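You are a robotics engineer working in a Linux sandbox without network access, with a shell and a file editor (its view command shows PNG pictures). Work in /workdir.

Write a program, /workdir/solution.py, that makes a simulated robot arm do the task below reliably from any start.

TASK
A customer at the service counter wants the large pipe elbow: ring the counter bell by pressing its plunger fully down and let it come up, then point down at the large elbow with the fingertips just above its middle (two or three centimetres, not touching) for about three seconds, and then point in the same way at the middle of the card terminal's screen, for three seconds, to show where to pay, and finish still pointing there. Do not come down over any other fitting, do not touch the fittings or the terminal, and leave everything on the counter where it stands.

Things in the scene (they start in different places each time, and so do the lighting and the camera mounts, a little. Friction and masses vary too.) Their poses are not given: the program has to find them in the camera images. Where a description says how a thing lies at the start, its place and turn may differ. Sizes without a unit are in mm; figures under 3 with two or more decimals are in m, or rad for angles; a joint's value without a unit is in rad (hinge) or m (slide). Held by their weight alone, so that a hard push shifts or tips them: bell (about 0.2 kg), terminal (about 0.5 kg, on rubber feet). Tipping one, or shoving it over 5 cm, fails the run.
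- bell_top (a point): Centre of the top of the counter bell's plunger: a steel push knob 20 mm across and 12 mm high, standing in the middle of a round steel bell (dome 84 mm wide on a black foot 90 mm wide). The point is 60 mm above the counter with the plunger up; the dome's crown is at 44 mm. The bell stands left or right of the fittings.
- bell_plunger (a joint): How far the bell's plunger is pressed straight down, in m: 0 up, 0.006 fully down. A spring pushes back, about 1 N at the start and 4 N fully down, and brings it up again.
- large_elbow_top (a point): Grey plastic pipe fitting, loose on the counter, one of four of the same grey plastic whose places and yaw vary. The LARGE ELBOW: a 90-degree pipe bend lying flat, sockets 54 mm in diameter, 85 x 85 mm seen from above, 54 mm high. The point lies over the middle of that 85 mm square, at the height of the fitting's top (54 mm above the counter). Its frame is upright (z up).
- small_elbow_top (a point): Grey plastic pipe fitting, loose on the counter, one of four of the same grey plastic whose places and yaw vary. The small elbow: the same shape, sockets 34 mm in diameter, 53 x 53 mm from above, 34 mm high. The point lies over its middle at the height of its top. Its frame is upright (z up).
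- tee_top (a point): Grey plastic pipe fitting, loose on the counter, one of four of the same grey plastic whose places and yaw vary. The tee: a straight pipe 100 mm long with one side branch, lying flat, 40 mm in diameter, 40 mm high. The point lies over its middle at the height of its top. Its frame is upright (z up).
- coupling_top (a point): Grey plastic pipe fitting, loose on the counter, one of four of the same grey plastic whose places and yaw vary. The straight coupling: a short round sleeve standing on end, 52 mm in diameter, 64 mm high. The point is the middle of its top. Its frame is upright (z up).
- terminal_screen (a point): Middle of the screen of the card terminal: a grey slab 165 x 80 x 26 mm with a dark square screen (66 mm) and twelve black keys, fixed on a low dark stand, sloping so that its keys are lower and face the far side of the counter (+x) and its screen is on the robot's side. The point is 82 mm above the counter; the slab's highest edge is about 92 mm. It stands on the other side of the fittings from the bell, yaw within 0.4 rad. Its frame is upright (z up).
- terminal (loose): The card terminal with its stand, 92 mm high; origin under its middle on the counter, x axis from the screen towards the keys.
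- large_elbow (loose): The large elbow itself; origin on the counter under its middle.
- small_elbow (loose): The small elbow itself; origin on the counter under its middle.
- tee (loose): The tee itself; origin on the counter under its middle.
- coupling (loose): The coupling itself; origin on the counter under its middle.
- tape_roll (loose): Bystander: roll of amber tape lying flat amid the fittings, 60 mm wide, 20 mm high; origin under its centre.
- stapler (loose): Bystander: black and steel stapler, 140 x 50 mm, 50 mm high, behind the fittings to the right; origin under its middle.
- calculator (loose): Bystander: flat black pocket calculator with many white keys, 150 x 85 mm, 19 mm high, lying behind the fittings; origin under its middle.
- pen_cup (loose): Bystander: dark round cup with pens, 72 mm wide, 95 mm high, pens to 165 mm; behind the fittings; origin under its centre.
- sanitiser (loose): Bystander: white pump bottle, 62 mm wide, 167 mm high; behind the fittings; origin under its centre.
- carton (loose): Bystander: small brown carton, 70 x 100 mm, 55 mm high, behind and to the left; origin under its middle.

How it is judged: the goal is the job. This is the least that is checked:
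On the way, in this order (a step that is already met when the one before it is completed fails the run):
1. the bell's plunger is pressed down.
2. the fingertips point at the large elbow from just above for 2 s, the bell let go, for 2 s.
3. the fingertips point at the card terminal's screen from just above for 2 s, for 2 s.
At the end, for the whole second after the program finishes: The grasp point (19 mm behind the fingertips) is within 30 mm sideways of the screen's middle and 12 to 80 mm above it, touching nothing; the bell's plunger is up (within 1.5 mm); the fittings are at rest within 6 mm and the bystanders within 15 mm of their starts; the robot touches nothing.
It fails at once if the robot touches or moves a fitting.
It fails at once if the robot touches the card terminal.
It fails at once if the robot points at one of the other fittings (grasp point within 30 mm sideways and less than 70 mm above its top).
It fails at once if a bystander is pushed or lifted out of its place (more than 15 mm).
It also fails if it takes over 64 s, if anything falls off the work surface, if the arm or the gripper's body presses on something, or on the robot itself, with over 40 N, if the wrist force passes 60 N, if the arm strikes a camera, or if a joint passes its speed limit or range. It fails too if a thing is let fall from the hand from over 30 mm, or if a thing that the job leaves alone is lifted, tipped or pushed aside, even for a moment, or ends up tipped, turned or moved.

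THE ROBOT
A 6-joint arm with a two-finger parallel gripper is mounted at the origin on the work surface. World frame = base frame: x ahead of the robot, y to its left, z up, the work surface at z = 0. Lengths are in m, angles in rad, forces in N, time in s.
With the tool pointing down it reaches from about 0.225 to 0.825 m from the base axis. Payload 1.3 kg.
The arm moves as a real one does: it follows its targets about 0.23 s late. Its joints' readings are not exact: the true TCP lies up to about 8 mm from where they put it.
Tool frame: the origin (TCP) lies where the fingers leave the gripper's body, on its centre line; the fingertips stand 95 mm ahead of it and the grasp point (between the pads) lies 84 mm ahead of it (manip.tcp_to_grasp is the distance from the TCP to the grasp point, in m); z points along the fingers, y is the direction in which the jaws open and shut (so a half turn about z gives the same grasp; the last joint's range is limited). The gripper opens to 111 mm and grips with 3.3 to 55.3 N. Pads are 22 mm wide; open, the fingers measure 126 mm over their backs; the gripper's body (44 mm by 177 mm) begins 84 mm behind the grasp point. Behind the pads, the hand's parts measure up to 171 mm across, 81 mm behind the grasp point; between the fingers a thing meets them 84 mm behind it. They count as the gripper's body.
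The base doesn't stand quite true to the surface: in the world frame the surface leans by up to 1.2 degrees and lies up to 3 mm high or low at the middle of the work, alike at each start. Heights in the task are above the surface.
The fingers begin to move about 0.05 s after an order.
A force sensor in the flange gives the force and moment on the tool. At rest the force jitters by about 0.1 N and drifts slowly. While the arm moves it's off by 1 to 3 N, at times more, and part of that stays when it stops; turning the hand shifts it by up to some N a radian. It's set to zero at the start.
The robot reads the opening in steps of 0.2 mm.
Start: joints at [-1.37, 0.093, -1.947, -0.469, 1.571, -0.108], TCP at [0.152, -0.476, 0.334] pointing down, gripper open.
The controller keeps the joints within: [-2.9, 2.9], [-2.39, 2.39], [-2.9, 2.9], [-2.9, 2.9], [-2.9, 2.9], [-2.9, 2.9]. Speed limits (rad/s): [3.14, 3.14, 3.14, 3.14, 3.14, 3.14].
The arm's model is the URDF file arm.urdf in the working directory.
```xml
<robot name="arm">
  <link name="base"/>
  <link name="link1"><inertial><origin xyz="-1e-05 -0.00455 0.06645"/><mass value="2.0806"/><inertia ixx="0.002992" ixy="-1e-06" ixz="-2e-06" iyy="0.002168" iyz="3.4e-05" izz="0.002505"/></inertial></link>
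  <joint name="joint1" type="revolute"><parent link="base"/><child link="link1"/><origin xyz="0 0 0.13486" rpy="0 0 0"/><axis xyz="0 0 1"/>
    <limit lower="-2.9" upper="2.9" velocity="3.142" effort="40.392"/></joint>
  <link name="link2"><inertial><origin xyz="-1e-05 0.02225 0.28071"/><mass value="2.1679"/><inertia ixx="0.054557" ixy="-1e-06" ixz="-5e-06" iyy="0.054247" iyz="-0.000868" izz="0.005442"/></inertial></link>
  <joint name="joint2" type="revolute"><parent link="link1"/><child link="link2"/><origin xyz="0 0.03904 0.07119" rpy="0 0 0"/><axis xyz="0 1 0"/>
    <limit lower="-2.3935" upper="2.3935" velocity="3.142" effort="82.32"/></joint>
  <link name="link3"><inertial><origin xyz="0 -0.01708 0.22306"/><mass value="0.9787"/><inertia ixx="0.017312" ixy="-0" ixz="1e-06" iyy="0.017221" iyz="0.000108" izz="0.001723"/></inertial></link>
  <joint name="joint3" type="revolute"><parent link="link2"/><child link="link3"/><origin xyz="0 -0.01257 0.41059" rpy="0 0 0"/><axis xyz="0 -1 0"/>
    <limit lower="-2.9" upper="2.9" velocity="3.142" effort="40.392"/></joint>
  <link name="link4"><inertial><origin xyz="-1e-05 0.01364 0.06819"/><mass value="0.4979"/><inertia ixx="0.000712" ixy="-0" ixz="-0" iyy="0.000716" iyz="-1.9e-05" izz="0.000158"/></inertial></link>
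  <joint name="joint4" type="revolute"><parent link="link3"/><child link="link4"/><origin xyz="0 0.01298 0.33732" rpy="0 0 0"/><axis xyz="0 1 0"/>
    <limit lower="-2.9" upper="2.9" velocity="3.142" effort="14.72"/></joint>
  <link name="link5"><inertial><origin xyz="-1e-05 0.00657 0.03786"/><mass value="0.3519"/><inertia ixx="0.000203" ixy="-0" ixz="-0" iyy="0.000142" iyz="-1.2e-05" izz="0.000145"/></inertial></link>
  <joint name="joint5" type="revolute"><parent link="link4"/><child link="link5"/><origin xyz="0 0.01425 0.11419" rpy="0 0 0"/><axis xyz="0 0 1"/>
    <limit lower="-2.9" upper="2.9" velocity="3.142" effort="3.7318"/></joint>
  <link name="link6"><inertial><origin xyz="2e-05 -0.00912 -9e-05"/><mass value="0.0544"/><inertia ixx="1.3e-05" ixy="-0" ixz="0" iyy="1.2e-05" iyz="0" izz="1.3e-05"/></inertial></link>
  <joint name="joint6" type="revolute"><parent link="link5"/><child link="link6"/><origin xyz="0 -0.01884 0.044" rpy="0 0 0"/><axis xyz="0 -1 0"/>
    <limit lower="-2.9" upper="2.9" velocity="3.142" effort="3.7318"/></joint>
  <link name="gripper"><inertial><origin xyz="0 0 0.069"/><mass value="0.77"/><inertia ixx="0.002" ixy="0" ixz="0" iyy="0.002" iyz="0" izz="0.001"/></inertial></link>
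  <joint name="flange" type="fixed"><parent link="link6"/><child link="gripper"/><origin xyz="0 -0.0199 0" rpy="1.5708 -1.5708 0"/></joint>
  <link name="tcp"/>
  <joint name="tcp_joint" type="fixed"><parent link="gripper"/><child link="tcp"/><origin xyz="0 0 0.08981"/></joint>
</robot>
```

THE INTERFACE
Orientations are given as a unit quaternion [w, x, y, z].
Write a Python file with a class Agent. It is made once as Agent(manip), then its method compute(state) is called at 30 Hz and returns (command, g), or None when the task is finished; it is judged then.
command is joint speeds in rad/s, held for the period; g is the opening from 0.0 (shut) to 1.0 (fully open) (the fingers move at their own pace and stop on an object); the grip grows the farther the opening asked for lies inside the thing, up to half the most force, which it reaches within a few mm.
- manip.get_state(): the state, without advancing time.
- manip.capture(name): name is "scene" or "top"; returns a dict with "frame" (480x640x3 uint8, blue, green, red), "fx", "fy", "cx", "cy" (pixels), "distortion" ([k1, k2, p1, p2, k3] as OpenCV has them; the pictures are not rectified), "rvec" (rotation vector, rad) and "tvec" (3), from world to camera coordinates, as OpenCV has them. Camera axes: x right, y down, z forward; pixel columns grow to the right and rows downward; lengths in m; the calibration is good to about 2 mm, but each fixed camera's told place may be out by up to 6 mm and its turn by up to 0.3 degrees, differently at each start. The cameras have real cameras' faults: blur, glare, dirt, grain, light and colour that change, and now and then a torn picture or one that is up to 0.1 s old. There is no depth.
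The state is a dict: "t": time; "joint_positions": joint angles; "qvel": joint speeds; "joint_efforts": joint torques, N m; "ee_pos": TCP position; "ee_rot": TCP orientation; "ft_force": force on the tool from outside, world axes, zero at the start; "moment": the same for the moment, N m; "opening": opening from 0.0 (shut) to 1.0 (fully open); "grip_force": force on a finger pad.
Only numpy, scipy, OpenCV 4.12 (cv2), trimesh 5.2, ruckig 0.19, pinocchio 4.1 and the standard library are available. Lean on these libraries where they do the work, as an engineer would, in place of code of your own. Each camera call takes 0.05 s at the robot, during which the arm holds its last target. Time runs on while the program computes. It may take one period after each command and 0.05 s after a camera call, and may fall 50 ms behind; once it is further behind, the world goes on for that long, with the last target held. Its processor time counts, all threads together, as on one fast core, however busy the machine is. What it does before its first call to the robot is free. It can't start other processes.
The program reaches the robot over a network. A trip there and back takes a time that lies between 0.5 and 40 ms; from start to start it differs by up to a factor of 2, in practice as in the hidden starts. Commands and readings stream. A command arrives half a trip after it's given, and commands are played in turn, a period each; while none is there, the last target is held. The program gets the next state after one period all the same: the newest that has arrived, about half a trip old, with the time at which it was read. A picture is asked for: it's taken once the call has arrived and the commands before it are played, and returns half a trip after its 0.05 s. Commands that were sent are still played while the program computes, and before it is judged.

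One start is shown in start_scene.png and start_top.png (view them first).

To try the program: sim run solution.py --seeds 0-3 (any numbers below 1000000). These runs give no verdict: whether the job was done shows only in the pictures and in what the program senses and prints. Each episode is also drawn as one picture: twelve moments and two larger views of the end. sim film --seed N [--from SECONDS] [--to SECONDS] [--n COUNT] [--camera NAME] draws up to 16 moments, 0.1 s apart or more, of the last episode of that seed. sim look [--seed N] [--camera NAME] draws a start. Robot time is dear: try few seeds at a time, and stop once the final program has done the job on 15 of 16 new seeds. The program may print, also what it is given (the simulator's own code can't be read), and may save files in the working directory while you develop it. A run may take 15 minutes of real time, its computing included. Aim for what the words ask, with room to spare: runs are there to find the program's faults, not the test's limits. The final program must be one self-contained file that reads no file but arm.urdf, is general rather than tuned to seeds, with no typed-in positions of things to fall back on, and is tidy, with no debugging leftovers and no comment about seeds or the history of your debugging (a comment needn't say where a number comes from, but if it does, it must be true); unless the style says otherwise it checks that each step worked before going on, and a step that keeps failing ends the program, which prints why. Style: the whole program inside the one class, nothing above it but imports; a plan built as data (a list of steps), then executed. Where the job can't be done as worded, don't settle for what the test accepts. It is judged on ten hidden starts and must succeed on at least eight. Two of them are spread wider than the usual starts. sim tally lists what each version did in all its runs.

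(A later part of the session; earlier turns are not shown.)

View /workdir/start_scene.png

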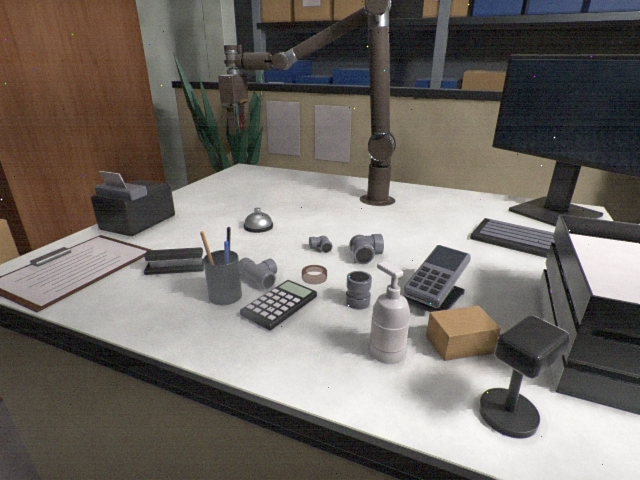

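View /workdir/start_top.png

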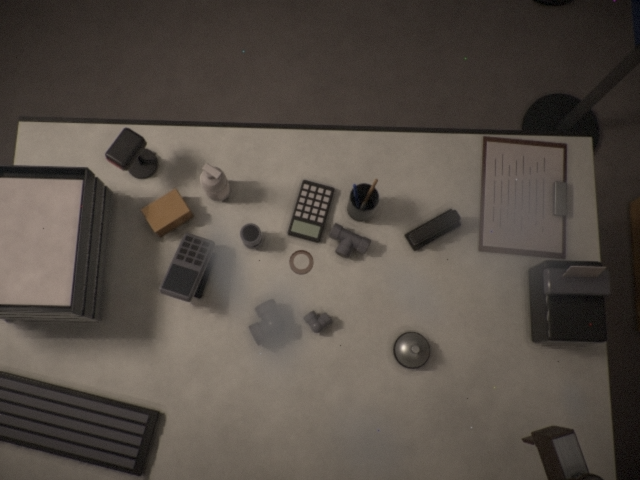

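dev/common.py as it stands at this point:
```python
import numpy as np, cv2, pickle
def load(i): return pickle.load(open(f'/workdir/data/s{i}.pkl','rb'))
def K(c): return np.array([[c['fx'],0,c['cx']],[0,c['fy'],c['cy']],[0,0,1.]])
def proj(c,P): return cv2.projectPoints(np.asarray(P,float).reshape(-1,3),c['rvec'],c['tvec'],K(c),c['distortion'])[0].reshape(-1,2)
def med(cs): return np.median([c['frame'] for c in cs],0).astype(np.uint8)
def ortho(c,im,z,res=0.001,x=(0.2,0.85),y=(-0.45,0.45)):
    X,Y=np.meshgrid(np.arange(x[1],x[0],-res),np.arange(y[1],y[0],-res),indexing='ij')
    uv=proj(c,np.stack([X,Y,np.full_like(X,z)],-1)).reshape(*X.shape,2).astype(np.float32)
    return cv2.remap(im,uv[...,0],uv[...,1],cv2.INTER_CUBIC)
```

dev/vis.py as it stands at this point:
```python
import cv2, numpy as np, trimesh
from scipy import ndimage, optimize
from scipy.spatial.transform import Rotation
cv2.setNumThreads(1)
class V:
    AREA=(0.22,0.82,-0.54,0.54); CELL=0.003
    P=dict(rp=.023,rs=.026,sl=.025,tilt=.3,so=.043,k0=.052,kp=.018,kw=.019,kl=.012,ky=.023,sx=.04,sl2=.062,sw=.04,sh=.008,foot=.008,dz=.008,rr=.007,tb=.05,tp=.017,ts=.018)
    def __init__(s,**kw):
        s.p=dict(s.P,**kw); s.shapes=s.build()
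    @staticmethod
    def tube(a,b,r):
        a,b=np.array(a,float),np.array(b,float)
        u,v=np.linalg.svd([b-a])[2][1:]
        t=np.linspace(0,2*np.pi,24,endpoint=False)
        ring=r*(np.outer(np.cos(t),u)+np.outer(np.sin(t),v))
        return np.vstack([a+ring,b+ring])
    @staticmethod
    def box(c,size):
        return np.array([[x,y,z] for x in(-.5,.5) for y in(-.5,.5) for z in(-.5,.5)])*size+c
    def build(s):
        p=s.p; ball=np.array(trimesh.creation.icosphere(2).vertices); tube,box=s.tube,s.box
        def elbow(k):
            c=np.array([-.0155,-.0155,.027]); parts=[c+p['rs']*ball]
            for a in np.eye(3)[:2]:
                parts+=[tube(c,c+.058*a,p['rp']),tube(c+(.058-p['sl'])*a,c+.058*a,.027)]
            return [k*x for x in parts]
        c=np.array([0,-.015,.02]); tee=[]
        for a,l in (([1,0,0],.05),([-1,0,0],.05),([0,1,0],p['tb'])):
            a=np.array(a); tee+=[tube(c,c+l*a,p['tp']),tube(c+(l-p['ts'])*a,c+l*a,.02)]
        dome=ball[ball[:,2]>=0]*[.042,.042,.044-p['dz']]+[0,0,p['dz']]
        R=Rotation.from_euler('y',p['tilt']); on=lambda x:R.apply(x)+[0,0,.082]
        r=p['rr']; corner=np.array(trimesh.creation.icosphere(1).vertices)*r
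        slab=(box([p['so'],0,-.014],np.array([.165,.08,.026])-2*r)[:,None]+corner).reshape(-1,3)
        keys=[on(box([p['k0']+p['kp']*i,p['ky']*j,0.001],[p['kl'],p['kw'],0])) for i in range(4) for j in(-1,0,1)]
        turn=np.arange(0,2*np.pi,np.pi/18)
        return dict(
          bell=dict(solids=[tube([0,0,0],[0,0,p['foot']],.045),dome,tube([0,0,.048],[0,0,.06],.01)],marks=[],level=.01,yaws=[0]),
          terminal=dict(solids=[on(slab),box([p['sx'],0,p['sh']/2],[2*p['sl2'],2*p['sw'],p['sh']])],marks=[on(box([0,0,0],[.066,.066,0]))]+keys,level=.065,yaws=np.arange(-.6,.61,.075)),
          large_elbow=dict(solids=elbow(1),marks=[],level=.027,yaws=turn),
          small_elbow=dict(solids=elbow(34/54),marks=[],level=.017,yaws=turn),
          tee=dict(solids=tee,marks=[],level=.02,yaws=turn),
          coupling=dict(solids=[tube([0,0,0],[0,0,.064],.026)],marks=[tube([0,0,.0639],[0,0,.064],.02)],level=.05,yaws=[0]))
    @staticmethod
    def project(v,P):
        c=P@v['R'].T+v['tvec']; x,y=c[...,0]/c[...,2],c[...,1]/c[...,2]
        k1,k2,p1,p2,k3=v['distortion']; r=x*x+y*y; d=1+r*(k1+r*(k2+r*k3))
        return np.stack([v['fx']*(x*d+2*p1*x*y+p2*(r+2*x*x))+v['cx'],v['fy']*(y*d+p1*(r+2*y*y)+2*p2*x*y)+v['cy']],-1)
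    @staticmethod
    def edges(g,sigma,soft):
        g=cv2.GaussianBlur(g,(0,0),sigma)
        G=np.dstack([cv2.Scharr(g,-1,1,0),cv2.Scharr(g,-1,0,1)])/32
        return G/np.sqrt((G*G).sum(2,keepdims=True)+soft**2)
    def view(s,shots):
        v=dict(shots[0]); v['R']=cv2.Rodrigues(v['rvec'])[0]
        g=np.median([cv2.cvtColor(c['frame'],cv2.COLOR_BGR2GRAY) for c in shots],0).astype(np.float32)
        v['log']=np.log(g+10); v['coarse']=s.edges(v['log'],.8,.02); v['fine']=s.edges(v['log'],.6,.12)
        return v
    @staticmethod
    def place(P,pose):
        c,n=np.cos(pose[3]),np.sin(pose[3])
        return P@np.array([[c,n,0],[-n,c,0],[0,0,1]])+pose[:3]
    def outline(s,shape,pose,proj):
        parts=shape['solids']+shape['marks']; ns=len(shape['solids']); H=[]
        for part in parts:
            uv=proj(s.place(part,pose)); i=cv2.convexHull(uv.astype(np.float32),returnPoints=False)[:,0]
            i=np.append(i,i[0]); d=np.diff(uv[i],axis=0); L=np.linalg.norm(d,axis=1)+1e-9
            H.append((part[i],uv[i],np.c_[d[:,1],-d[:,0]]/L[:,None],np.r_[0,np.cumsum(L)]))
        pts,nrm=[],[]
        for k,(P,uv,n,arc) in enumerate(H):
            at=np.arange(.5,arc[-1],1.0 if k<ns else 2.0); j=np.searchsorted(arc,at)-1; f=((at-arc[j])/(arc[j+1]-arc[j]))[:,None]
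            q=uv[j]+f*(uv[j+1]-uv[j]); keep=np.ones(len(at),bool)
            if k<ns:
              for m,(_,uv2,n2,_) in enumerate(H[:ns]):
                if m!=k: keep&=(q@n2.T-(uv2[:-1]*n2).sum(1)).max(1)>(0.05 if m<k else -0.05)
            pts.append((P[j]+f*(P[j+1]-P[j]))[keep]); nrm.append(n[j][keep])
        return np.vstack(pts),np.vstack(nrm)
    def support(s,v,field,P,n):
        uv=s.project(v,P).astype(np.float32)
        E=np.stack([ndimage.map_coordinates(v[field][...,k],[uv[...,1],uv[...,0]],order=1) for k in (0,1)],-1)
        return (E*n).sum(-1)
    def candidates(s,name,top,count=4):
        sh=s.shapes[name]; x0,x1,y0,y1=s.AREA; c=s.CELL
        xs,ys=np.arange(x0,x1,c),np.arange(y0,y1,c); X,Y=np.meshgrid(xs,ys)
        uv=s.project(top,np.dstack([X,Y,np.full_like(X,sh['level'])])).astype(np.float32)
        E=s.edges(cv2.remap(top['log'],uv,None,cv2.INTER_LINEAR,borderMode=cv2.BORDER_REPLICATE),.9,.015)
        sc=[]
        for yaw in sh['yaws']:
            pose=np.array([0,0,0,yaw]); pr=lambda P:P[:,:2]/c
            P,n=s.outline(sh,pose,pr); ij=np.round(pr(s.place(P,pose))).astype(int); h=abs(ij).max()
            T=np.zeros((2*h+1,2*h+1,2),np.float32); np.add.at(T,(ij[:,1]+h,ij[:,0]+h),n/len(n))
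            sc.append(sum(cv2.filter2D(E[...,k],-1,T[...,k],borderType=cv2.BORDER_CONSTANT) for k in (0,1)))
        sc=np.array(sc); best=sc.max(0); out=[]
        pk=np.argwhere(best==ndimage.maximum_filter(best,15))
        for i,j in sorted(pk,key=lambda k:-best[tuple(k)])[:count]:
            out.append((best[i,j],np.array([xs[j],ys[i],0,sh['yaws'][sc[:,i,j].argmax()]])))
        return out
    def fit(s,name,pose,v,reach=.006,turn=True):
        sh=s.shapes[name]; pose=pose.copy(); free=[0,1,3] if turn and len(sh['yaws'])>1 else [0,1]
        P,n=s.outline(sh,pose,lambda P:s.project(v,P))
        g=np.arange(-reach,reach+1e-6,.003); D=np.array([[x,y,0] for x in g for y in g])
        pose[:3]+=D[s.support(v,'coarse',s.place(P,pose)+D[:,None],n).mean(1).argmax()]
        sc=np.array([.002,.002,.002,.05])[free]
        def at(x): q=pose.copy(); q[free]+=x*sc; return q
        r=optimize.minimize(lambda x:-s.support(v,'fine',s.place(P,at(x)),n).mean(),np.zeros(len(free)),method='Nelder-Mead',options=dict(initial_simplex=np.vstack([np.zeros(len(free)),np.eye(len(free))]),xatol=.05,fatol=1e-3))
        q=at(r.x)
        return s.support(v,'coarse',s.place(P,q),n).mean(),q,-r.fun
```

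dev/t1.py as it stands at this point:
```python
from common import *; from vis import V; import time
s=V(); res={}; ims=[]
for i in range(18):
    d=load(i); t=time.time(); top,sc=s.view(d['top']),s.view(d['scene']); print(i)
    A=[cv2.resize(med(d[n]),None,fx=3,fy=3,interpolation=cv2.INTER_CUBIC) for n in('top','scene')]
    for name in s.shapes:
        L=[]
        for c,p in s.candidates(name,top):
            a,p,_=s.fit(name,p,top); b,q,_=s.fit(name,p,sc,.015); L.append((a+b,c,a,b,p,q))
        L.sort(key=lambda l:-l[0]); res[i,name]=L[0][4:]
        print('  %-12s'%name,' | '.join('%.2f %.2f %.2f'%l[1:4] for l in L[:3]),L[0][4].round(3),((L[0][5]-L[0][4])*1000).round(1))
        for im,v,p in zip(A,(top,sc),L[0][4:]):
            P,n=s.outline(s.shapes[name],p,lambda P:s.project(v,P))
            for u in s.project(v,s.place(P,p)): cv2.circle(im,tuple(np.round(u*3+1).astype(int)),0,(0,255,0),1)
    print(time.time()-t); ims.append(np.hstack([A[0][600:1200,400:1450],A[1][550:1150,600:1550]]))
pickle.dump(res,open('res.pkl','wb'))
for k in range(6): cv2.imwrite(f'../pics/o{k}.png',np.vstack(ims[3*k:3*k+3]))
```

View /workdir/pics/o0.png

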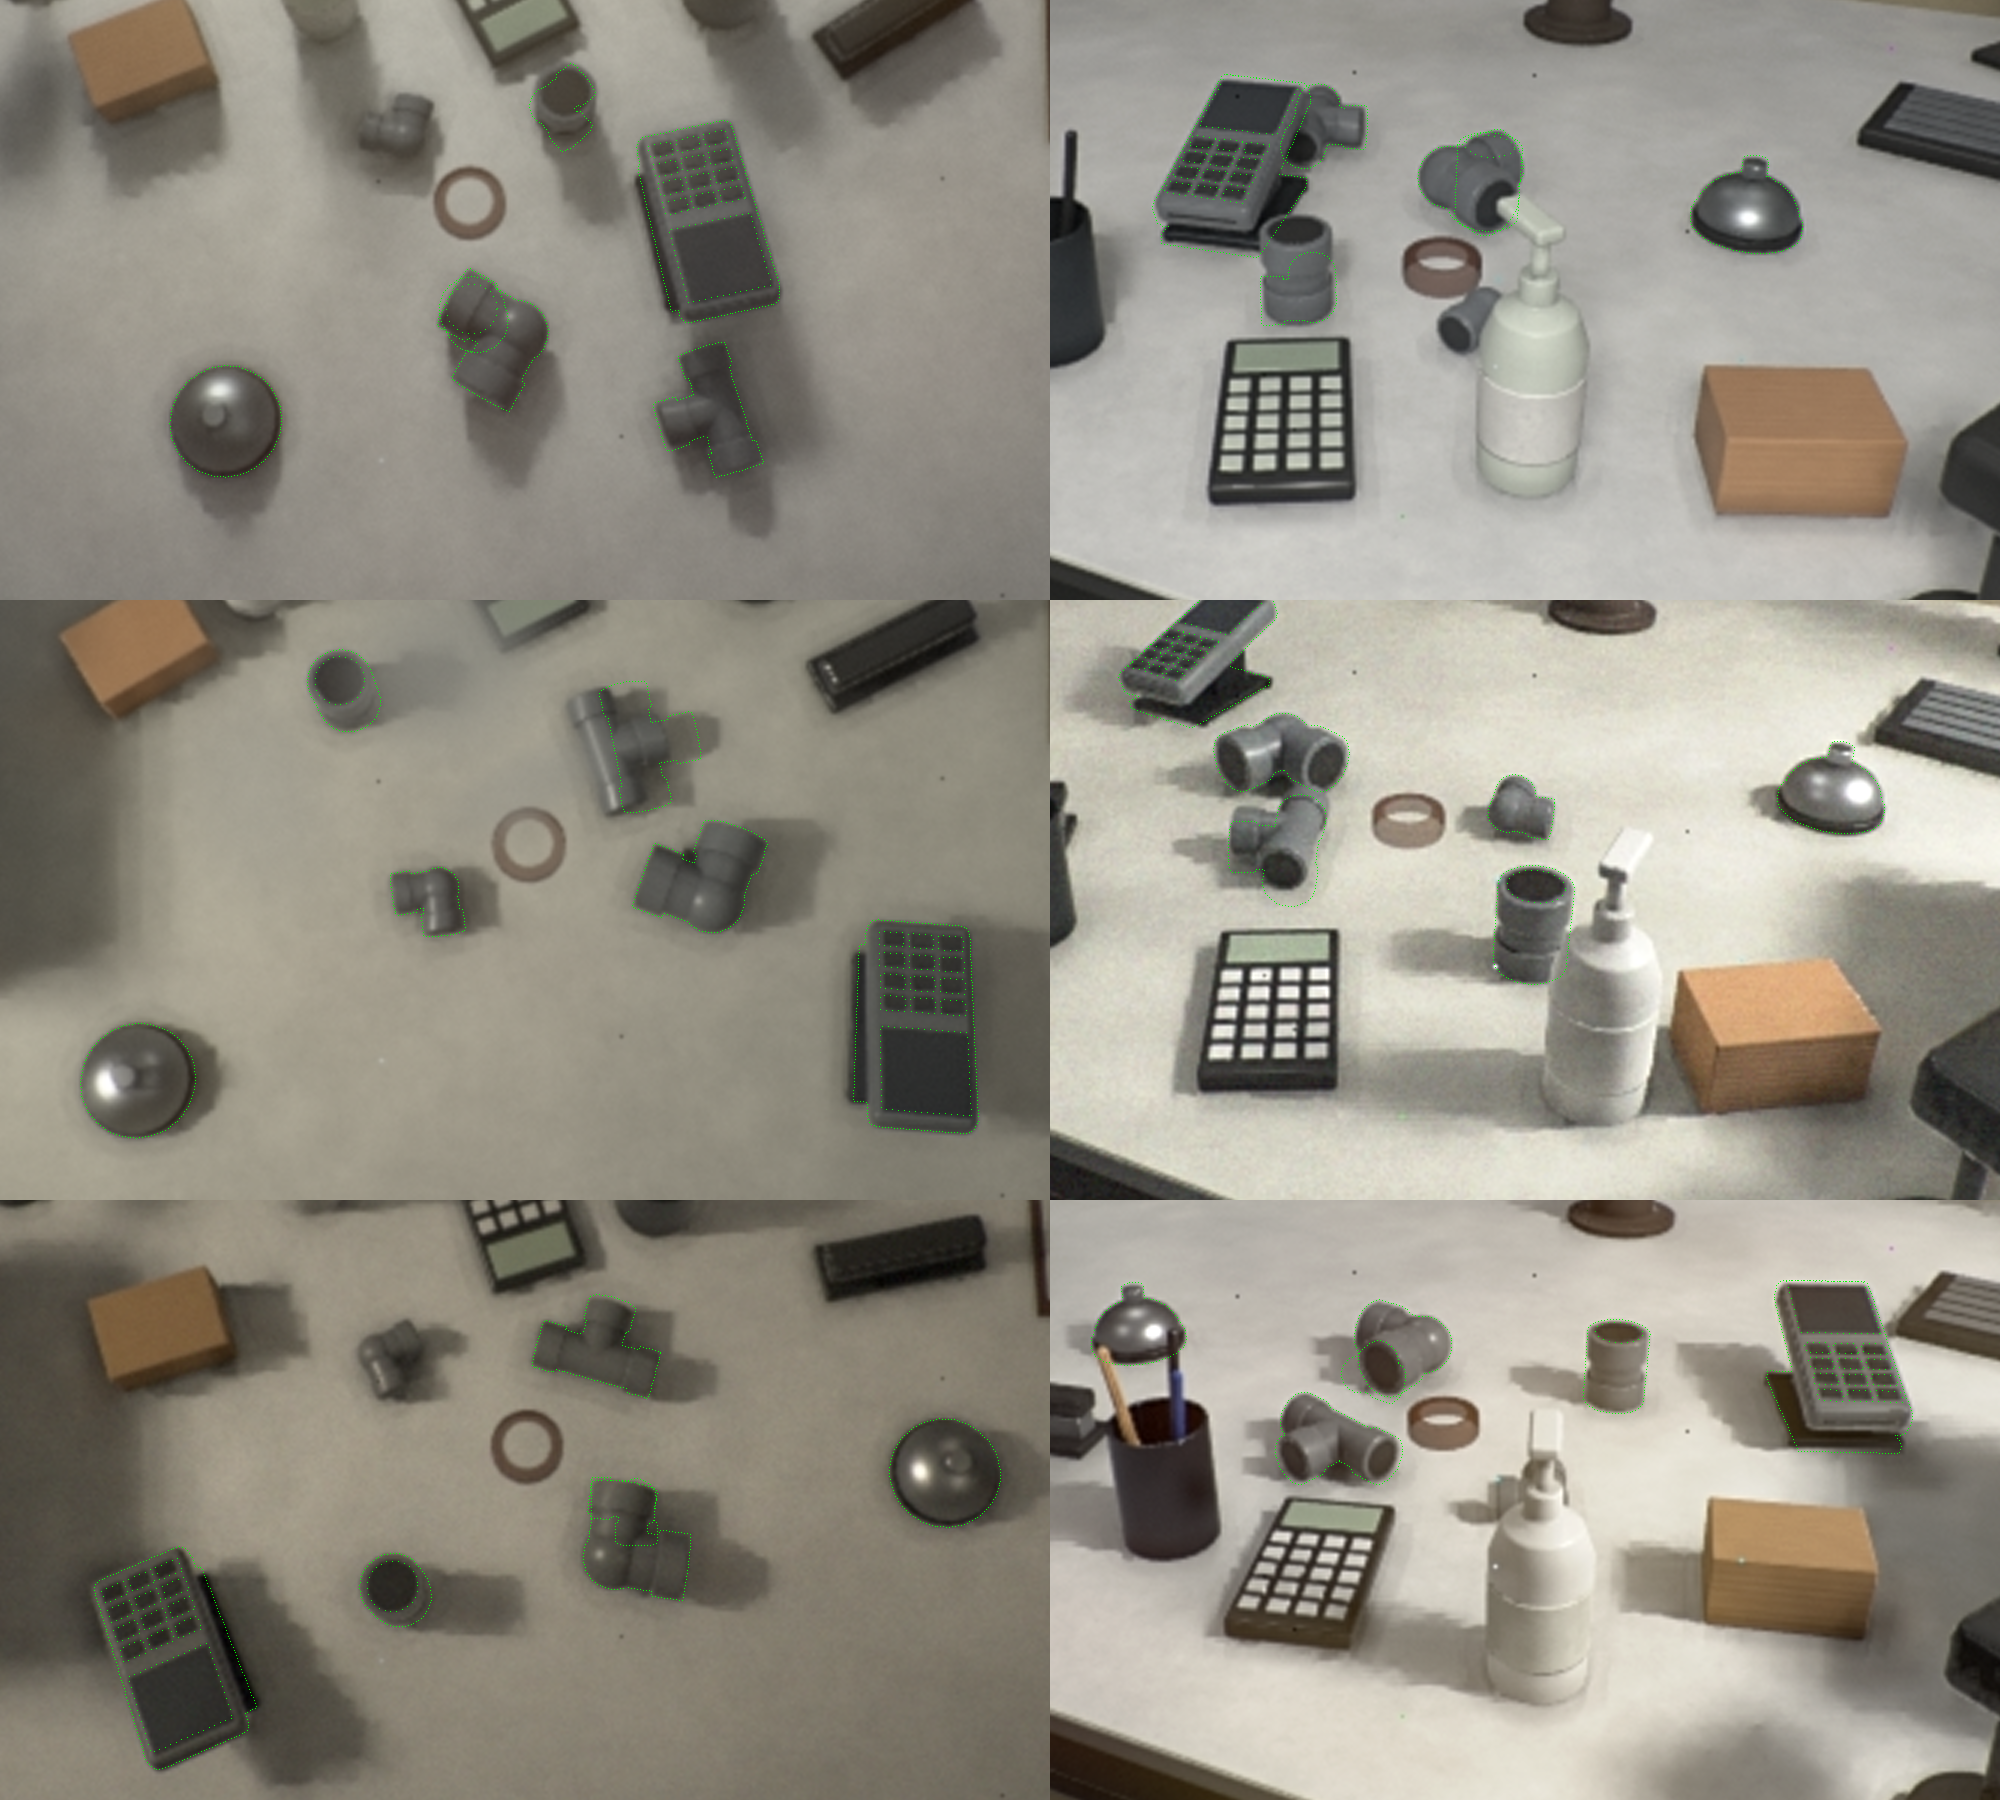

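```bash
cd /workdir/dev; cat > t2.py <<'E'
from common import *; from vis import V
s=V(); res=pickle.load(open('res.pkl','rb')); R=[]
for row in ([(0,'tee'),(2,'tee'),(0,'large_elbow'),(2,'large_elbow')],[(6,'large_elbow'),(13,'large_elbow'),(1,'small_elbow'),(12,'tee')]):
  r=[]
  for i,name in row:
    d=load(i); v=s.view(d['top']); p=res[i,name][0]
    P,n=s.outline(s.shapes[name],p,lambda P:s.project(v,P)); W=s.place(P,p); uv=s.project(v,W); sp=s.support(v,'coarse',W,n)
    c=uv.mean(0).astype(int)-32; im=cv2.resize(med(d['top'])[c[1]:c[1]+64,c[0]:c[0]+64],None,fx=7,fy=7,interpolation=cv2.INTER_CUBIC)
    im=cv2.normalize(im,None,0,255,cv2.NORM_MINMAX)
    for u,nn,k in zip((uv-c)*7+3,n,sp): cv2.line(im,tuple(u.astype(int)),tuple((u+6*nn).astype(int)),(0,int(255*max(k,0)),int(255*min(1,1-k))),1)
    r.append(im)
  R.append(np.hstack(r))
cv2.imwrite('../pics/z.png',np.vstack(R))
E
python t2.py
```

View /workdir/pics/z.png

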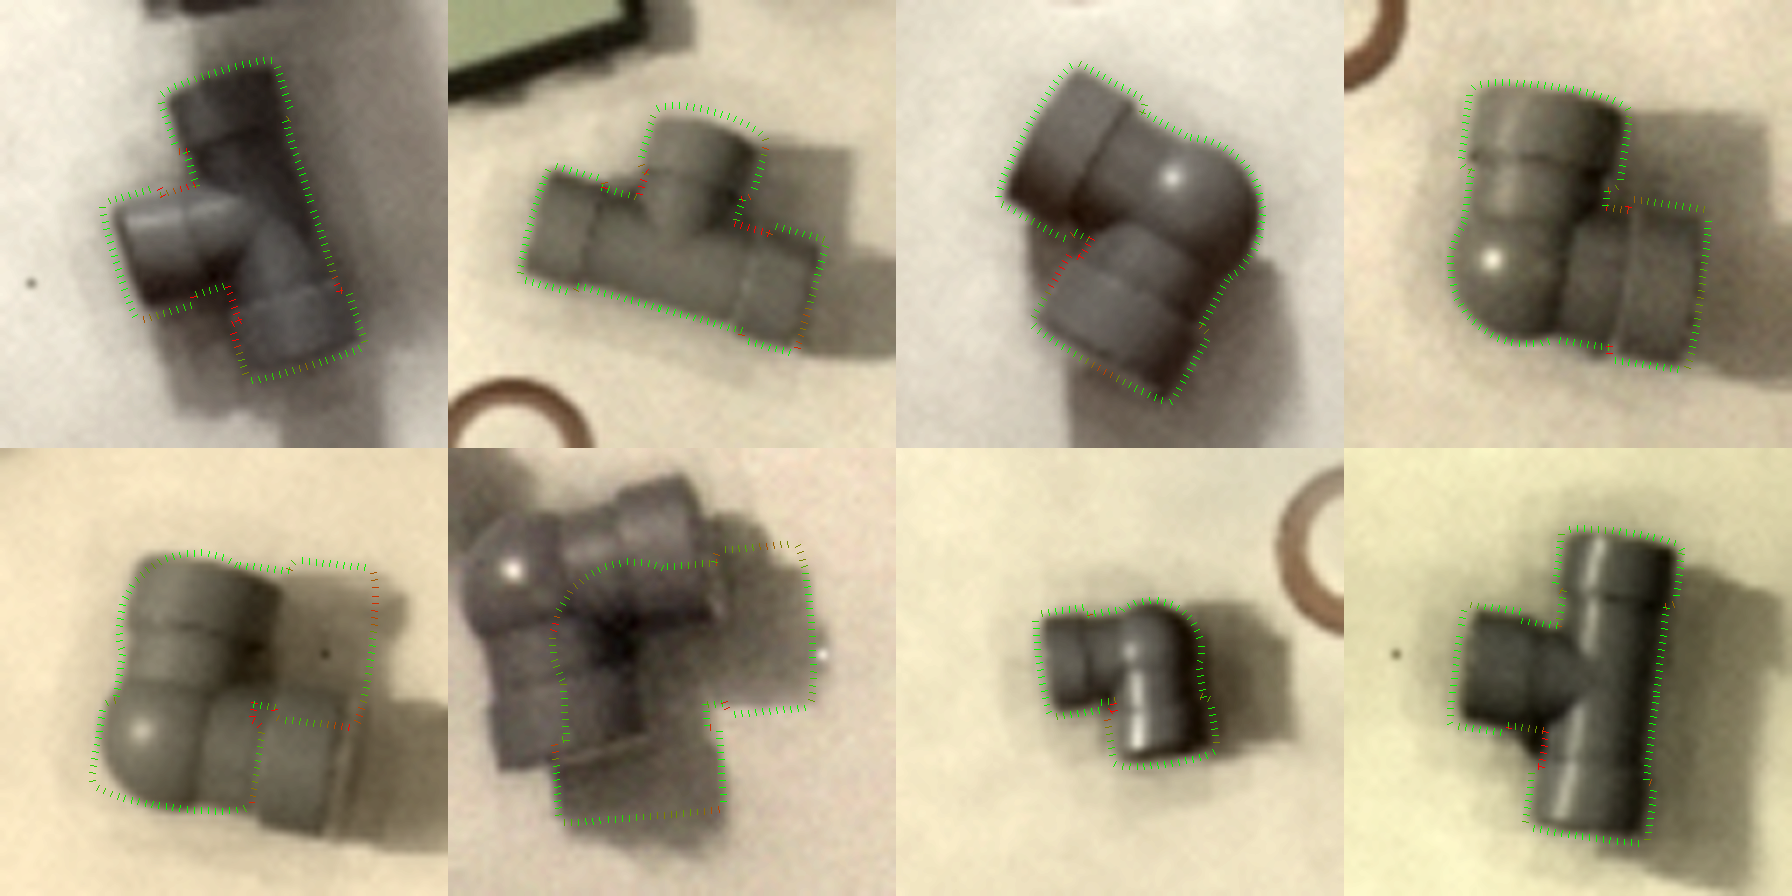

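```bash
cd /workdir/dev; python - <<'E'
s=open('vis.py').read()
a=s.index("    @staticmethod\n    def edges"); b=s.index("    @staticmethod\n    def place")
s=s[:a]+'''    BINS=24; SOFT=.012; POW=6; REV=.5; PK=4; SIG=.7; GAP=1.5; SPREAD=1.0
    def view(s,shots):
        v=dict(shots[0]); v['R']=cv2.Rodrigues(v['rvec'])[0]
        g=np.median([cv2.cvtColor(c['frame'],cv2.COLOR_BGR2GRAY) for c in shots],0).astype(np.float32)
        v['grey']=g
        g=cv2.GaussianBlur(g,(0,0),s.SIG)
        G=np.dstack([cv2.Scharr(g,-1,1,0),cv2.Scharr(g,-1,0,1)])/32/(cv2.GaussianBlur(g,(0,0),3)+10)[...,None]
        mag=np.linalg.norm(G,axis=2)+1e-9; d=G/mag[...,None]
        px=np.dstack(np.meshgrid(np.arange(640),np.arange(480))).astype(np.float32)
        side=np.maximum(*[cv2.remap(mag,px+k*d,None,cv2.INTER_LINEAR) for k in (-s.GAP,s.GAP)])
        crest=np.minimum(mag/(side+1e-9)/1.15,1)**s.PK
        v['edge']=d*(crest*mag/np.hypot(mag,s.SOFT))[...,None]
        v['slope']=G/np.hypot(mag,.15)[...,None]
        return v
    def agree(s,E,n):
        m=np.linalg.norm(E,axis=-1)+1e-9; c=(E*n).sum(-1)/m
        return m*c**s.POW*np.where(c>0,1,s.REV)
'''+s[b:]
a=s.index("    def support")
s=s[:a]+'''    def sample(s,F,uv):
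        return cv2.remap(F,np.atleast_3d(uv).astype(np.float32) if uv.ndim==3 else uv[None].astype(np.float32),None,cv2.INTER_LINEAR)
    def support(s,v,P,n):
        uv=s.project(v,P)
        return np.max([s.agree(s.sample(v['edge'],uv+k*n),n) for k in (-.6,0,.6)],0)
    def candidates(s,name,top,count=6):
        sh=s.shapes[name]; x0,x1,y0,y1=s.AREA; c=s.CELL; pad=50
        xs,ys=np.arange(x0-pad*c,x1+pad*c,c),np.arange(y0-pad*c,y1+pad*c,c); X,Y=np.meshgrid(xs,ys)
        uv=s.project(top,np.dstack([X,Y,np.full_like(X,sh['level'])]))
        E=s.sample(top['edge'],uv)
        E=np.dstack([(E*np.gradient(uv,axis=k)).sum(2) for k in (1,0)])/np.linalg.norm(np.gradient(uv,axis=0),axis=2)[...,None]
        E=E.astype(np.float32)
        ang=np.arange(s.BINS)*2*np.pi/s.BINS
        M=[cv2.GaussianBlur(cv2.dilate(s.agree(E,np.float32([np.cos(a),np.sin(a)])).astype(np.float32),np.uint8([[0,1,0],[1,1,1],[0,1,0]])),(3,3),0) for a in ang]
        h,w=len(ys)-2*pad,len(xs)-2*pad; sc=np.zeros((len(sh['yaws']),h,w),np.float32)
        for acc,yaw in zip(sc,sh['yaws']):
            pose=np.array([0,0,0,yaw]); pr=lambda P:P[:,:2]/c
            P,n=s.outline(sh,pose,pr); ij=np.round(pr(s.place(P,pose))).astype(int)+pad
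            b=np.round(np.arctan2(n[:,1],n[:,0])/ang[1]).astype(int)
            for (j,i),k in zip(ij,b): acc+=M[k][i:i+h,j:j+w]
            acc/=len(n)
        best=sc.max(0); out=[]
        pk=np.argwhere(best==ndimage.maximum_filter(best,9))
        for i,j in sorted(pk,key=lambda k:-best[tuple(k)])[:count]:
            out.append((best[i,j],np.array([xs[j+pad],ys[i+pad],0,sh['yaws'][sc[:,i,j].argmax()]])))
        return out
    def fit(s,name,pose,v,reach=3,turn=True):
        sh=s.shapes[name]; pose=pose.copy(); free=[0,1,3] if turn and len(sh['yaws'])>1 else [0,1]
        P,n=s.outline(sh,pose,lambda P:s.project(v,P))
        J=(s.project(v,pose[:3]+1e-3*np.eye(3)[:2])-s.project(v,pose[:3]))/1e-3
        g=np.arange(-reach,reach+1.); D=np.array([[x,y] for x in g for y in g])@np.linalg.inv(J); D=np.c_[D,0*D[:,0]]
        pose[:3]+=D[s.support(v,s.place(P,pose)+D[:,None],n).mean(1).argmax()]
        sc=np.array([.002,.002,.002,.05])[free]
        def at(x): q=pose.copy(); q[free]+=x*sc; return q
        r=optimize.minimize(lambda x:-(s.sample(v['slope'],s.project(v,s.place(P,at(x))))*n).sum(-1).mean(),np.zeros(len(free)),method='Nelder-Mead',options=dict(initial_simplex=np.vstack([np.zeros(len(free)),np.eye(len(free))]),xatol=.05,fatol=1e-3))
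        q=at(r.x); P,n=s.outline(sh,q,lambda P:s.project(v,P))
        return s.support(v,s.place(P,q),n).mean(),q,-r.fun
'''
s=s.replace("tb=.05","tb=.045").replace("AREA=(0.22,0.82,-0.54,0.54)","AREA=(0.24,0.78,-0.52,0.52)")
open('vis.py','w').write(s)
E
sed -i 's/s.fit(name,p,sc,.015)/s.fit(name,p,sc,8,False)/' t1.py; python t1.py
```

```text
0
  bell         0.79 0.92 0.86 | 0.46 0.41 0.35 | 0.46 0.43 0.31 [0.421 0.265 0.    0.   ] [  5.5 -11.8   0.    0. ]
  terminal     0.57 0.60 0.50 | 0.53 0.49 0.37 | 0.42 0.25 0.18 [ 0.526 -0.138  0.     0.171] [14.2 -6.8  0.   0. ]
  large_elbow  0.59 0.65 0.77 | 0.50 0.47 0.34 | 0.47 0.45 0.35 [0.476 0.046 0.    1.02 ] [14.3 -8.3  0.   0. ]
  small_elbow  0.54 0.61 0.39 | 0.50 0.37 0.43 | 0.47 0.43 0.37 [0.66  0.12  0.    6.001] [ 7.8 -8.4  0.   0. ]
  tee          0.46 0.52 0.61 | 0.44 0.46 0.31 | 0.46 0.44 0.31 [ 0.409 -0.12   0.     0.226] [22.6 -3.7  0.   0. ]
  coupling     0.58 0.72 0.73 | 0.57 0.65 0.27 | 0.45 0.29 0.43 [ 0.669 -0.023  0.     0.   ] [15.9 -5.9  0.   0. ]
4.074220895767212
1
  bell         0.77 0.87 0.80 | 0.45 0.41 0.39 | 0.44 0.40 0.34 [0.378 0.31  0.    0.   ] [-35.   -3.4   0.    0. ]
  terminal     0.63 0.65 0.62 | 0.48 0.37 0.37 | 0.36 0.23 0.28 [ 0.367 -0.299  0.    -0.098] [-13.7  -5.6   0.    0. ]
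  large_elbow  0.65 0.74 0.64 | 0.46 0.35 0.63 | 0.51 0.50 0.32 [ 0.528 -0.141  0.     5.907] [-16.8  -6.4   0.    0. ]
  small_elbow  0.59 0.66 0.66 | 0.49 0.45 0.39 | 0.51 0.45 0.38 [0.514 0.077 0.    1.688] [-18.8  -5.7   0.    0. ]
  tee          0.45 0.41 0.37 | 0.45 0.47 0.30 | 0.43 0.34 0.39 [ 0.435 -0.318  0.     3.079] [-7.4 28.8  0.   0. ]
  coupling     0.55 0.65 0.67 | 0.57 0.67 0.28 | 0.45 0.41 0.33 [0.687 0.143 0.    0.   ] [-21.7  -4.4   0.    0. ]
4.2575438022613525
2
  bell         0.80 0.91 0.73 | 0.49 0.40 0.36 | 0.44 0.34 0.36 [ 0.514 -0.342  0.     0.   ] [ 6.9 15.1  0.   0. ]
  terminal     0.55 0.55 0.58 | 0.48 0.48 0.30 | 0.40 0.28 0.21 [0.377 0.281 0.    0.319] [-15.2   1.6   0.    0. ]
  large_elbow  0.61 0.71 0.83 | 0.46 0.44 0.38 | 0.56 0.55 0.20 [ 0.475 -0.081  0.     4.489] [1.7 9.  0.  0. ]
  small_elbow  0.49 0.53 0.41 | 0.51 0.48 0.37 | 0.48 0.41 0.33 [0.645 0.106 0.    3.469] [-6.3  3.2  0.   0. ]
  tee          0.57 0.66 0.64 | 0.46 0.46 0.37 | 0.46 0.42 0.39 [ 0.645 -0.068  0.     4.356] [-2.   8.5  0.   0. ]
  coupling     0.58 0.66 0.81 | 0.57 0.68 0.32 | 0.44 0.43 0.20 [0.45  0.115 0.    0.   ] [-3.7  4.   0.   0. ]
4.266650676727295
3
  bell         0.79 0.89 0.63 | 0.42 0.37 0.41 | 0.42 0.33 0.41 [0.613 0.201 0.    0.   ] [-7.5  3.6  0.   0. ]
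  terminal     0.57 0.68 0.58 | 0.48 0.48 0.30 | 0.36 0.28 0.19 [ 0.494 -0.258  0.     0.066] [3.8 7.8 0.  0. ]
  large_elbow  0.49 0.48 0.69 | 0.55 0.50 0.39 | 0.47 0.34 0.34 [4.750e-01 2.000e-03 0.000e+00 2.616e+00] [2.1 9.  0.  0. ]
  small_elbow  0.49 0.55 0.52 | 0.51 0.44 0.38 | 0.49 0.46 0.33 [0.673 0.072 0.    4.388] [-1.1  6.8  0.   0. ]
  tee          0.46 0.57 0.72 | 0.45 0.39 0.37 | 0.44 0.42 0.30 [ 0.642 -0.072  0.     0.405] [1.5 6.8 0.  0. ]
  coupling     0.54 0.54 0.76 | 0.55 0.70 0.25 | 0.43 0.37 0.48 [0.419 0.103 0.    0.   ] [0.4 5.7 0.  0. ]
4.318307161331177
4
  bell         0.77 0.86 0.58 | 0.46 0.42 0.37 | 0.50 0.49 0.28 [0.529 0.194 0.    0.   ] [-10.1  -4.4   0.    0. ]
  terminal     0.57 0.64 0.58 | 0.47 0.47 0.26 | 0.37 0.26 0.22 [ 0.414 -0.401  0.     0.28 ] [ 5.4 -6.   0.   0. ]
  large_elbow  0.58 0.79 0.62 | 0.51 0.47 0.33 | 0.46 0.34 0.38 [ 0.638 -0.173  0.     5.331] [ 4.3 -4.5  0.   0. ]
  small_elbow  0.51 0.52 0.75 | 0.48 0.48 0.32 | 0.48 0.46 0.33 [ 0.416 -0.107  0.     3.399] [ 2.8 -3.5  0.   0. ]
  tee          0.48 0.48 0.62 | 0.45 0.43 0.29 | 0.48 0.49 0.22 [0.452 0.118 0.    4.701] [-8.2 -3.9  0.   0. ]
  coupling     0.59 0.67 0.80 | 0.52 0.62 0.27 | 0.43 0.42 0.35 [0.617 0.076 0.    0.   ] [-2.7 -1.8  0.   0. ]
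4.064549207687378
5
  bell         0.81 0.92 0.85 | 0.47 0.38 0.36 | 0.41 0.35 0.38 [ 0.382 -0.407  0.     0.   ] [ 5.9 -3.2  0.   0. ]
  terminal     0.54 0.58 0.64 | 0.49 0.47 0.32 | 0.36 0.28 0.24 [0.444 0.277 0.    0.014] [-19.6   0.5   0.    0. ]
  large_elbow  0.46 0.39 0.44 | 0.45 0.52 0.23 | 0.46 0.42 0.31 [0.444 0.284 0.    3.028] [63.3  1.   0.   0. ]
  small_elbow  0.63 0.66 0.59 | 0.48 0.43 0.44 | 0.47 0.45 0.41 [0.665 0.062 0.    4.259] [-4.6 -0.8  0.   0. ]
  tee          0.55 0.71 0.72 | 0.47 0.46 0.71 | 0.44 0.39 0.36 [ 0.603 -0.093  0.    -0.097] [-2.8 -3.5  0.   0. ]
  coupling     0.58 0.60 0.83 | 0.58 0.70 0.34 | 0.44 0.42 0.41 [ 0.431 -0.069  0.     0.   ] [-2.9 -2.7  0.   0. ]
4.050067186355591
6
  bell         0.77 0.87 0.82 | 0.50 0.39 0.82 | 0.44 0.43 0.29 [0.39  0.338 0.    0.   ] [-18.4   5.3   0.    0. ]
  terminal     0.56 0.66 0.56 | 0.51 0.49 0.24 | 0.37 0.21 0.23 [ 0.44  -0.403  0.     0.007] [-0.7  7.1  0.   0. ]
  large_elbow  0.55 0.70 0.73 | 0.52 0.52 0.29 | 0.47 0.47 0.25 [0.574 0.175 0.    4.615] [-10.7   1.7   0.    0. ]
  small_elbow  0.56 0.56 0.79 | 0.52 0.45 0.41 | 0.49 0.42 0.40 [ 0.436 -0.064  0.     1.902] [-2.3  5.2  0.   0. ]
  tee          0.45 0.43 0.41 | 0.49 0.47 0.33 | 0.46 0.44 0.31 [ 0.466 -0.419  0.     3.162] [20.5 44.1  0.   0. ]
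  coupling     0.55 0.71 0.81 | 0.55 0.66 0.34 | 0.45 0.32 0.31 [ 0.653 -0.065  0.     0.   ] [-4.9  2.8  0.   0. ]
4.447176456451416
7
  bell         0.81 0.92 0.82 | 0.45 0.41 0.27 | 0.43 0.32 0.35 [ 0.495 -0.277  0.     0.   ] [6.7 4.1 0.  0. ]
  terminal     0.53 0.61 0.57 | 0.51 0.45 0.34 | 0.44 0.31 0.45 [0.498 0.372 0.    0.064] [-8.6  1.6  0.   0. ]
  large_elbow  0.64 0.77 0.58 | 0.52 0.48 0.58 | 0.54 0.54 0.26 [0.613 0.194 0.    1.97 ] [-1.7  0.1  0.   0. ]
  small_elbow  0.57 0.61 0.72 | 0.48 0.38 0.61 | 0.50 0.47 0.33 [ 0.487 -0.087  0.     5.067] [5.  2.8 0.  0. ]
  tee          0.44 0.56 0.66 | 0.52 0.45 0.31 | 0.57 0.42 0.33 [ 0.653 -0.096  0.     1.915] [2.8 2.2 0.  0. ]
  coupling     0.51 0.59 0.74 | 0.55 0.63 0.30 | 0.45 0.37 0.32 [0.494 0.109 0.    0.   ] [0.1 1.4 0.  0. ]
4.271076917648315
8
  bell         0.78 0.87 0.79 | 0.51 0.46 0.45 | 0.44 0.37 0.41 [0.415 0.248 0.    0.   ] [1.1 1.9 0.  0. ]
  terminal     0.62 0.64 0.56 | 0.51 0.49 0.30 | 0.49 0.49 0.30 [ 0.339 -0.255  0.    -0.263] [11.9  8.4  0.   0. ]
  large_elbow  0.64 0.75 0.52 | 0.49 0.48 0.49 | 0.56 0.54 0.39 [0.595 0.063 0.    1.718] [3.4 3.4 0.  0. ]
  small_elbow  0.51 0.46 0.38 | 0.51 0.50 0.32 | 0.49 0.45 0.29 [ 0.43  -0.286  0.     1.435] [-49.4 -38.9   0.    0. ]
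  tee          0.51 0.62 0.41 | 0.42 0.37 0.32 | 0.50 0.43 0.26 [ 0.635 -0.116  0.     4.555] [ 8.7 12.8  0.   0. ]
  coupling     0.58 0.63 0.61 | 0.58 0.71 0.28 | 0.47 0.39 0.23 [0.447 0.073 0.    0.   ] [7.5 6.  0.  0. ]
3.912493944168091
9
  bell         0.63 0.62 0.82 | 0.50 0.44 0.43 | 0.40 0.33 0.38 [0.436 0.374 0.    0.   ] [-22.9  -2.6   0.    0. ]
  terminal     0.54 0.57 0.48 | 0.47 0.47 0.26 | 0.38 0.24 0.21 [ 0.539 -0.238  0.     0.32 ] [-4.4  3.4  0.   0. ]
  large_elbow  0.47 0.37 0.56 | 0.47 0.43 0.30 | 0.41 0.37 0.24 [0.413 0.151 0.    2.04 ] [-4.1 -2.4  0.   0. ]
  small_elbow  0.53 0.52 0.44 | 0.44 0.41 0.40 | 0.52 0.45 0.32 [ 0.452 -0.05   0.     4.328] [-6.4  1.   0.   0. ]
  tee          0.51 0.51 0.32 | 0.47 0.44 0.39 | 0.49 0.44 0.35 [ 0.555 -0.248  0.     3.51 ] [-42.7 -11.    0.    0. ]
  coupling     0.54 0.59 0.57 | 0.57 0.71 0.30 | 0.45 0.44 0.25 [0.637 0.094 0.    0.   ] [-11.9   0.6   0.    0. ]
3.5477640628814697
10
  bell         0.82 0.91 0.84 | 0.42 0.39 0.45 | 0.42 0.41 0.41 [ 0.37  -0.317  0.     0.   ] [11.9 10.   0.   0. ]
  terminal     0.53 0.60 0.58 | 0.48 0.47 0.31 | 0.36 0.32 0.26 [ 0.501  0.301  0.    -0.115] [-10.3   5.1   0.    0. ]
  large_elbow  0.65 0.71 0.64 | 0.58 0.55 0.59 | 0.56 0.53 0.46 [ 0.439 -0.176  0.     0.012] [10.8  8.7  0.   0. ]
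  small_elbow  0.54 0.59 0.70 | 0.51 0.49 0.52 | 0.51 0.44 0.38 [0.632 0.104 0.    2.119] [1.2 4.6 0.  0. ]
  tee          0.44 0.55 0.59 | 0.46 0.39 0.30 | 0.53 0.39 0.30 [0.513 0.092 0.    5.527] [-0.1  4.5  0.   0. ]
  coupling     0.50 0.62 0.80 | 0.57 0.71 0.29 | 0.43 0.31 0.27 [ 0.678 -0.07   0.     0.   ] [2.7 5.6 0.  0. ]
3.4497392177581787
11
  bell         0.75 0.87 0.86 | 0.46 0.34 0.41 | 0.44 0.41 0.31 [ 0.512 -0.232  0.     0.   ] [9.2 3.8 0.  0. ]
  terminal     0.58 0.59 0.59 | 0.50 0.48 0.25 | 0.37 0.27 0.26 [0.387 0.231 0.    0.354] [-1.2 -2.5  0.   0. ]
  large_elbow  0.52 0.54 0.33 | 0.49 0.42 0.45 | 0.49 0.38 0.34 [0.744 0.059 0.    6.143] [36.1 -1.4  0.   0. ]
  small_elbow  0.49 0.46 0.41 | 0.52 0.42 0.37 | 0.46 0.43 0.35 [0.458 0.148 0.    3.716] [8.7 2.9 0.  0. ]
  tee          0.45 0.42 0.60 | 0.43 0.38 0.39 | 0.44 0.36 0.39 [ 0.603 -0.098  0.     0.369] [11.5  9.   0.   0. ]
  coupling     0.56 0.60 0.84 | 0.57 0.67 0.31 | 0.43 0.41 0.26 [ 0.428 -0.072  0.     0.   ] [13.4  3.6  0.   0. ]
3.5251734256744385
12
  bell         0.74 0.83 0.87 | 0.44 0.39 0.40 | 0.44 0.40 0.37 [0.436 0.185 0.    0.   ] [-3.2 -5.4  0.   0. ]
  terminal     0.55 0.65 0.57 | 0.46 0.49 0.23 | 0.35 0.30 0.20 [ 0.444 -0.389  0.     0.065] [10.1  0.   0.   0. ]
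  large_elbow  0.52 0.65 0.76 | 0.55 0.41 0.43 | 0.52 0.53 0.29 [ 0.579 -0.01   0.     3.782] [ 4.8 -3.3  0.   0. ]
  small_elbow  0.55 0.56 0.82 | 0.53 0.51 0.35 | 0.51 0.43 0.35 [0.395 0.034 0.    3.698] [ 4.5 -2.4  0.   0. ]
  tee          0.54 0.68 0.79 | 0.51 0.51 0.29 | 0.46 0.42 0.32 [ 0.39  -0.124  0.     6.185] [ 9.2 -2.2  0.   0. ]
  coupling     0.59 0.74 0.82 | 0.57 0.66 0.31 | 0.42 0.33 0.40 [ 0.601 -0.137  0.     0.   ] [ 6.9 -2.1  0.   0. ]
4.38254189491272
13
  bell         0.80 0.90 0.81 | 0.46 0.40 0.33 | 0.42 0.40 0.23 [ 0.613 -0.326  0.     0.   ] [-6.4  1.9  0.   0. ]
  terminal     0.44 0.40 0.53 | 0.49 0.50 0.27 | 0.48 0.50 0.27 [0.498 0.334 0.    0.337] [-21.5  -0.1   0.    0. ]
  large_elbow  0.53 0.53 0.80 | 0.55 0.54 0.37 | 0.48 0.33 0.39 [0.39  0.207 0.    3.385] [-8.7 -2.3  0.   0. ]
  small_elbow  0.53 0.55 0.83 | 0.50 0.40 0.83 | 0.49 0.45 0.49 [ 0.448 -0.087  0.     3.229] [-2.9  2.2  0.   0. ]
  tee          0.45 0.52 0.69 | 0.43 0.43 0.37 | 0.42 0.41 0.37 [0.647 0.081 0.    1.639] [-9.5 -0.5  0.   0. ]
  coupling     0.57 0.65 0.82 | 0.56 0.68 0.20 | 0.45 0.37 0.23 [ 0.664 -0.031  0.     0.   ] [-8.8 -0.4  0.   0. ]
4.754046678543091
14
  bell         0.77 0.88 0.87 | 0.49 0.42 0.39 | 0.43 0.45 0.31 [ 0.434 -0.265  0.     0.   ] [13.   4.2  0.   0. ]
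  terminal     0.57 0.67 0.55 | 0.49 0.47 0.36 | 0.37 0.26 0.25 [ 0.489  0.234  0.    -0.361] [-4.8 -4.2  0.   0. ]
  large_elbow  0.57 0.59 0.76 | 0.49 0.40 0.42 | 0.41 0.33 0.37 [ 0.479 -0.029  0.     1.884] [ 7.2 -0.1  0.   0. ]
  small_elbow  0.52 0.59 0.45 | 0.53 0.54 0.29 | 0.49 0.35 0.42 [0.649 0.132 0.    1.558] [ 3.5 -4.   0.   0. ]
  tee          0.42 0.46 0.35 | 0.44 0.47 0.27 | 0.43 0.40 0.31 [ 0.715 -0.316  0.     4.758] [10.8 33.3  0.   0. ]
  coupling     0.55 0.66 0.77 | 0.55 0.68 0.38 | 0.44 0.38 0.27 [ 0.618 -0.043  0.     0.   ] [ 5.2 -0.6  0.   0. ]
4.584246873855591
15
  bell         0.79 0.91 0.82 | 0.49 0.47 0.30 | 0.46 0.37 0.23 [ 0.53  -0.301  0.     0.   ] [10.9  7.2  0.   0. ]
  terminal     0.45 0.51 0.56 | 0.46 0.46 0.27 | 0.36 0.33 0.23 [0.343 0.397 0.    0.243] [-10.1  -5.1   0.    0. ]
  large_elbow  0.59 0.74 0.66 | 0.45 0.45 0.40 | 0.49 0.45 0.33 [ 0.518 -0.098  0.     5.511] [6.8 0.4 0.  0. ]
  small_elbow  0.66 0.72 0.59 | 0.47 0.51 0.41 | 0.50 0.44 0.33 [0.474 0.099 0.    5.407] [-0.6 -3.   0.   0. ]
  tee          0.53 0.57 0.50 | 0.44 0.43 0.50 | 0.44 0.36 0.45 [0.654 0.111 0.    1.925] [ 2.4 -2.3  0.   0. ]
  coupling     0.61 0.77 0.68 | 0.57 0.66 0.28 | 0.42 0.31 0.40 [ 0.653 -0.052  0.     0.   ] [6.9 0.8 0.  0. ]
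4.78777003288269
16
  bell         0.78 0.89 0.88 | 0.45 0.37 0.34 | 0.45 0.35 0.35 [0.417 0.247 0.    0.   ] [6.2 9.7 0.  0. ]
  terminal     0.54 0.59 0.46 | 0.47 0.45 0.20 | 0.38 0.21 0.24 [ 0.477 -0.42   0.    -0.106] [23.4 29.6  0.   0. ]
  large_elbow  0.45 0.45 0.39 | 0.51 0.44 0.23 | 0.48 0.36 0.29 [0.692 0.149 0.    3.69 ] [13.3 15.4  0.   0. ]
  small_elbow  0.50 0.57 0.73 | 0.47 0.46 0.40 | 0.51 0.43 0.30 [ 0.621 -0.124  0.     2.015] [17.4 20.4  0.   0. ]
  tee          0.46 0.49 0.74 | 0.48 0.55 0.20 | 0.52 0.49 0.25 [0.489 0.063 0.    1.256] [15.7 13.8  0.   0. ]
  coupling     0.53 0.58 0.82 | 0.58 0.67 0.33 | 0.46 0.35 0.36 [ 0.509 -0.13   0.     0.   ] [20.7 18.8  0.   0. ]
4.185286521911621
17
  bell         0.76 0.90 0.54 | 0.45 0.42 0.35 | 0.46 0.42 0.29 [ 0.567 -0.218  0.     0.   ] [15.1 -6.   0.   0. ]
  terminal     0.58 0.66 0.59 | 0.49 0.47 0.30 | 0.38 0.25 0.18 [0.462 0.212 0.    0.26 ] [ 2.2 -7.7  0.   0. ]
  large_elbow  0.54 0.64 0.38 | 0.55 0.44 0.45 | 0.48 0.46 0.42 [ 0.659 -0.143  0.     2.965] [20.3 -1.9  0.   0. ]
  small_elbow  0.56 0.69 0.78 | 0.54 0.42 0.45 | 0.54 0.49 0.36 [0.674 0.026 0.    0.915] [ 9.3 -6.4  0.   0. ]
  tee          0.45 0.45 0.36 | 0.45 0.43 0.35 | 0.47 0.45 0.24 [0.549 0.227 0.    1.747] [-6.1 -9.7  0.   0. ]
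  coupling     0.62 0.58 0.79 | 0.47 0.34 0.79 | 0.53 0.58 0.23 [ 0.429 -0.077  0.     0.   ] [16.4 -4.9  0.   0. ]
4.114715814590454
```

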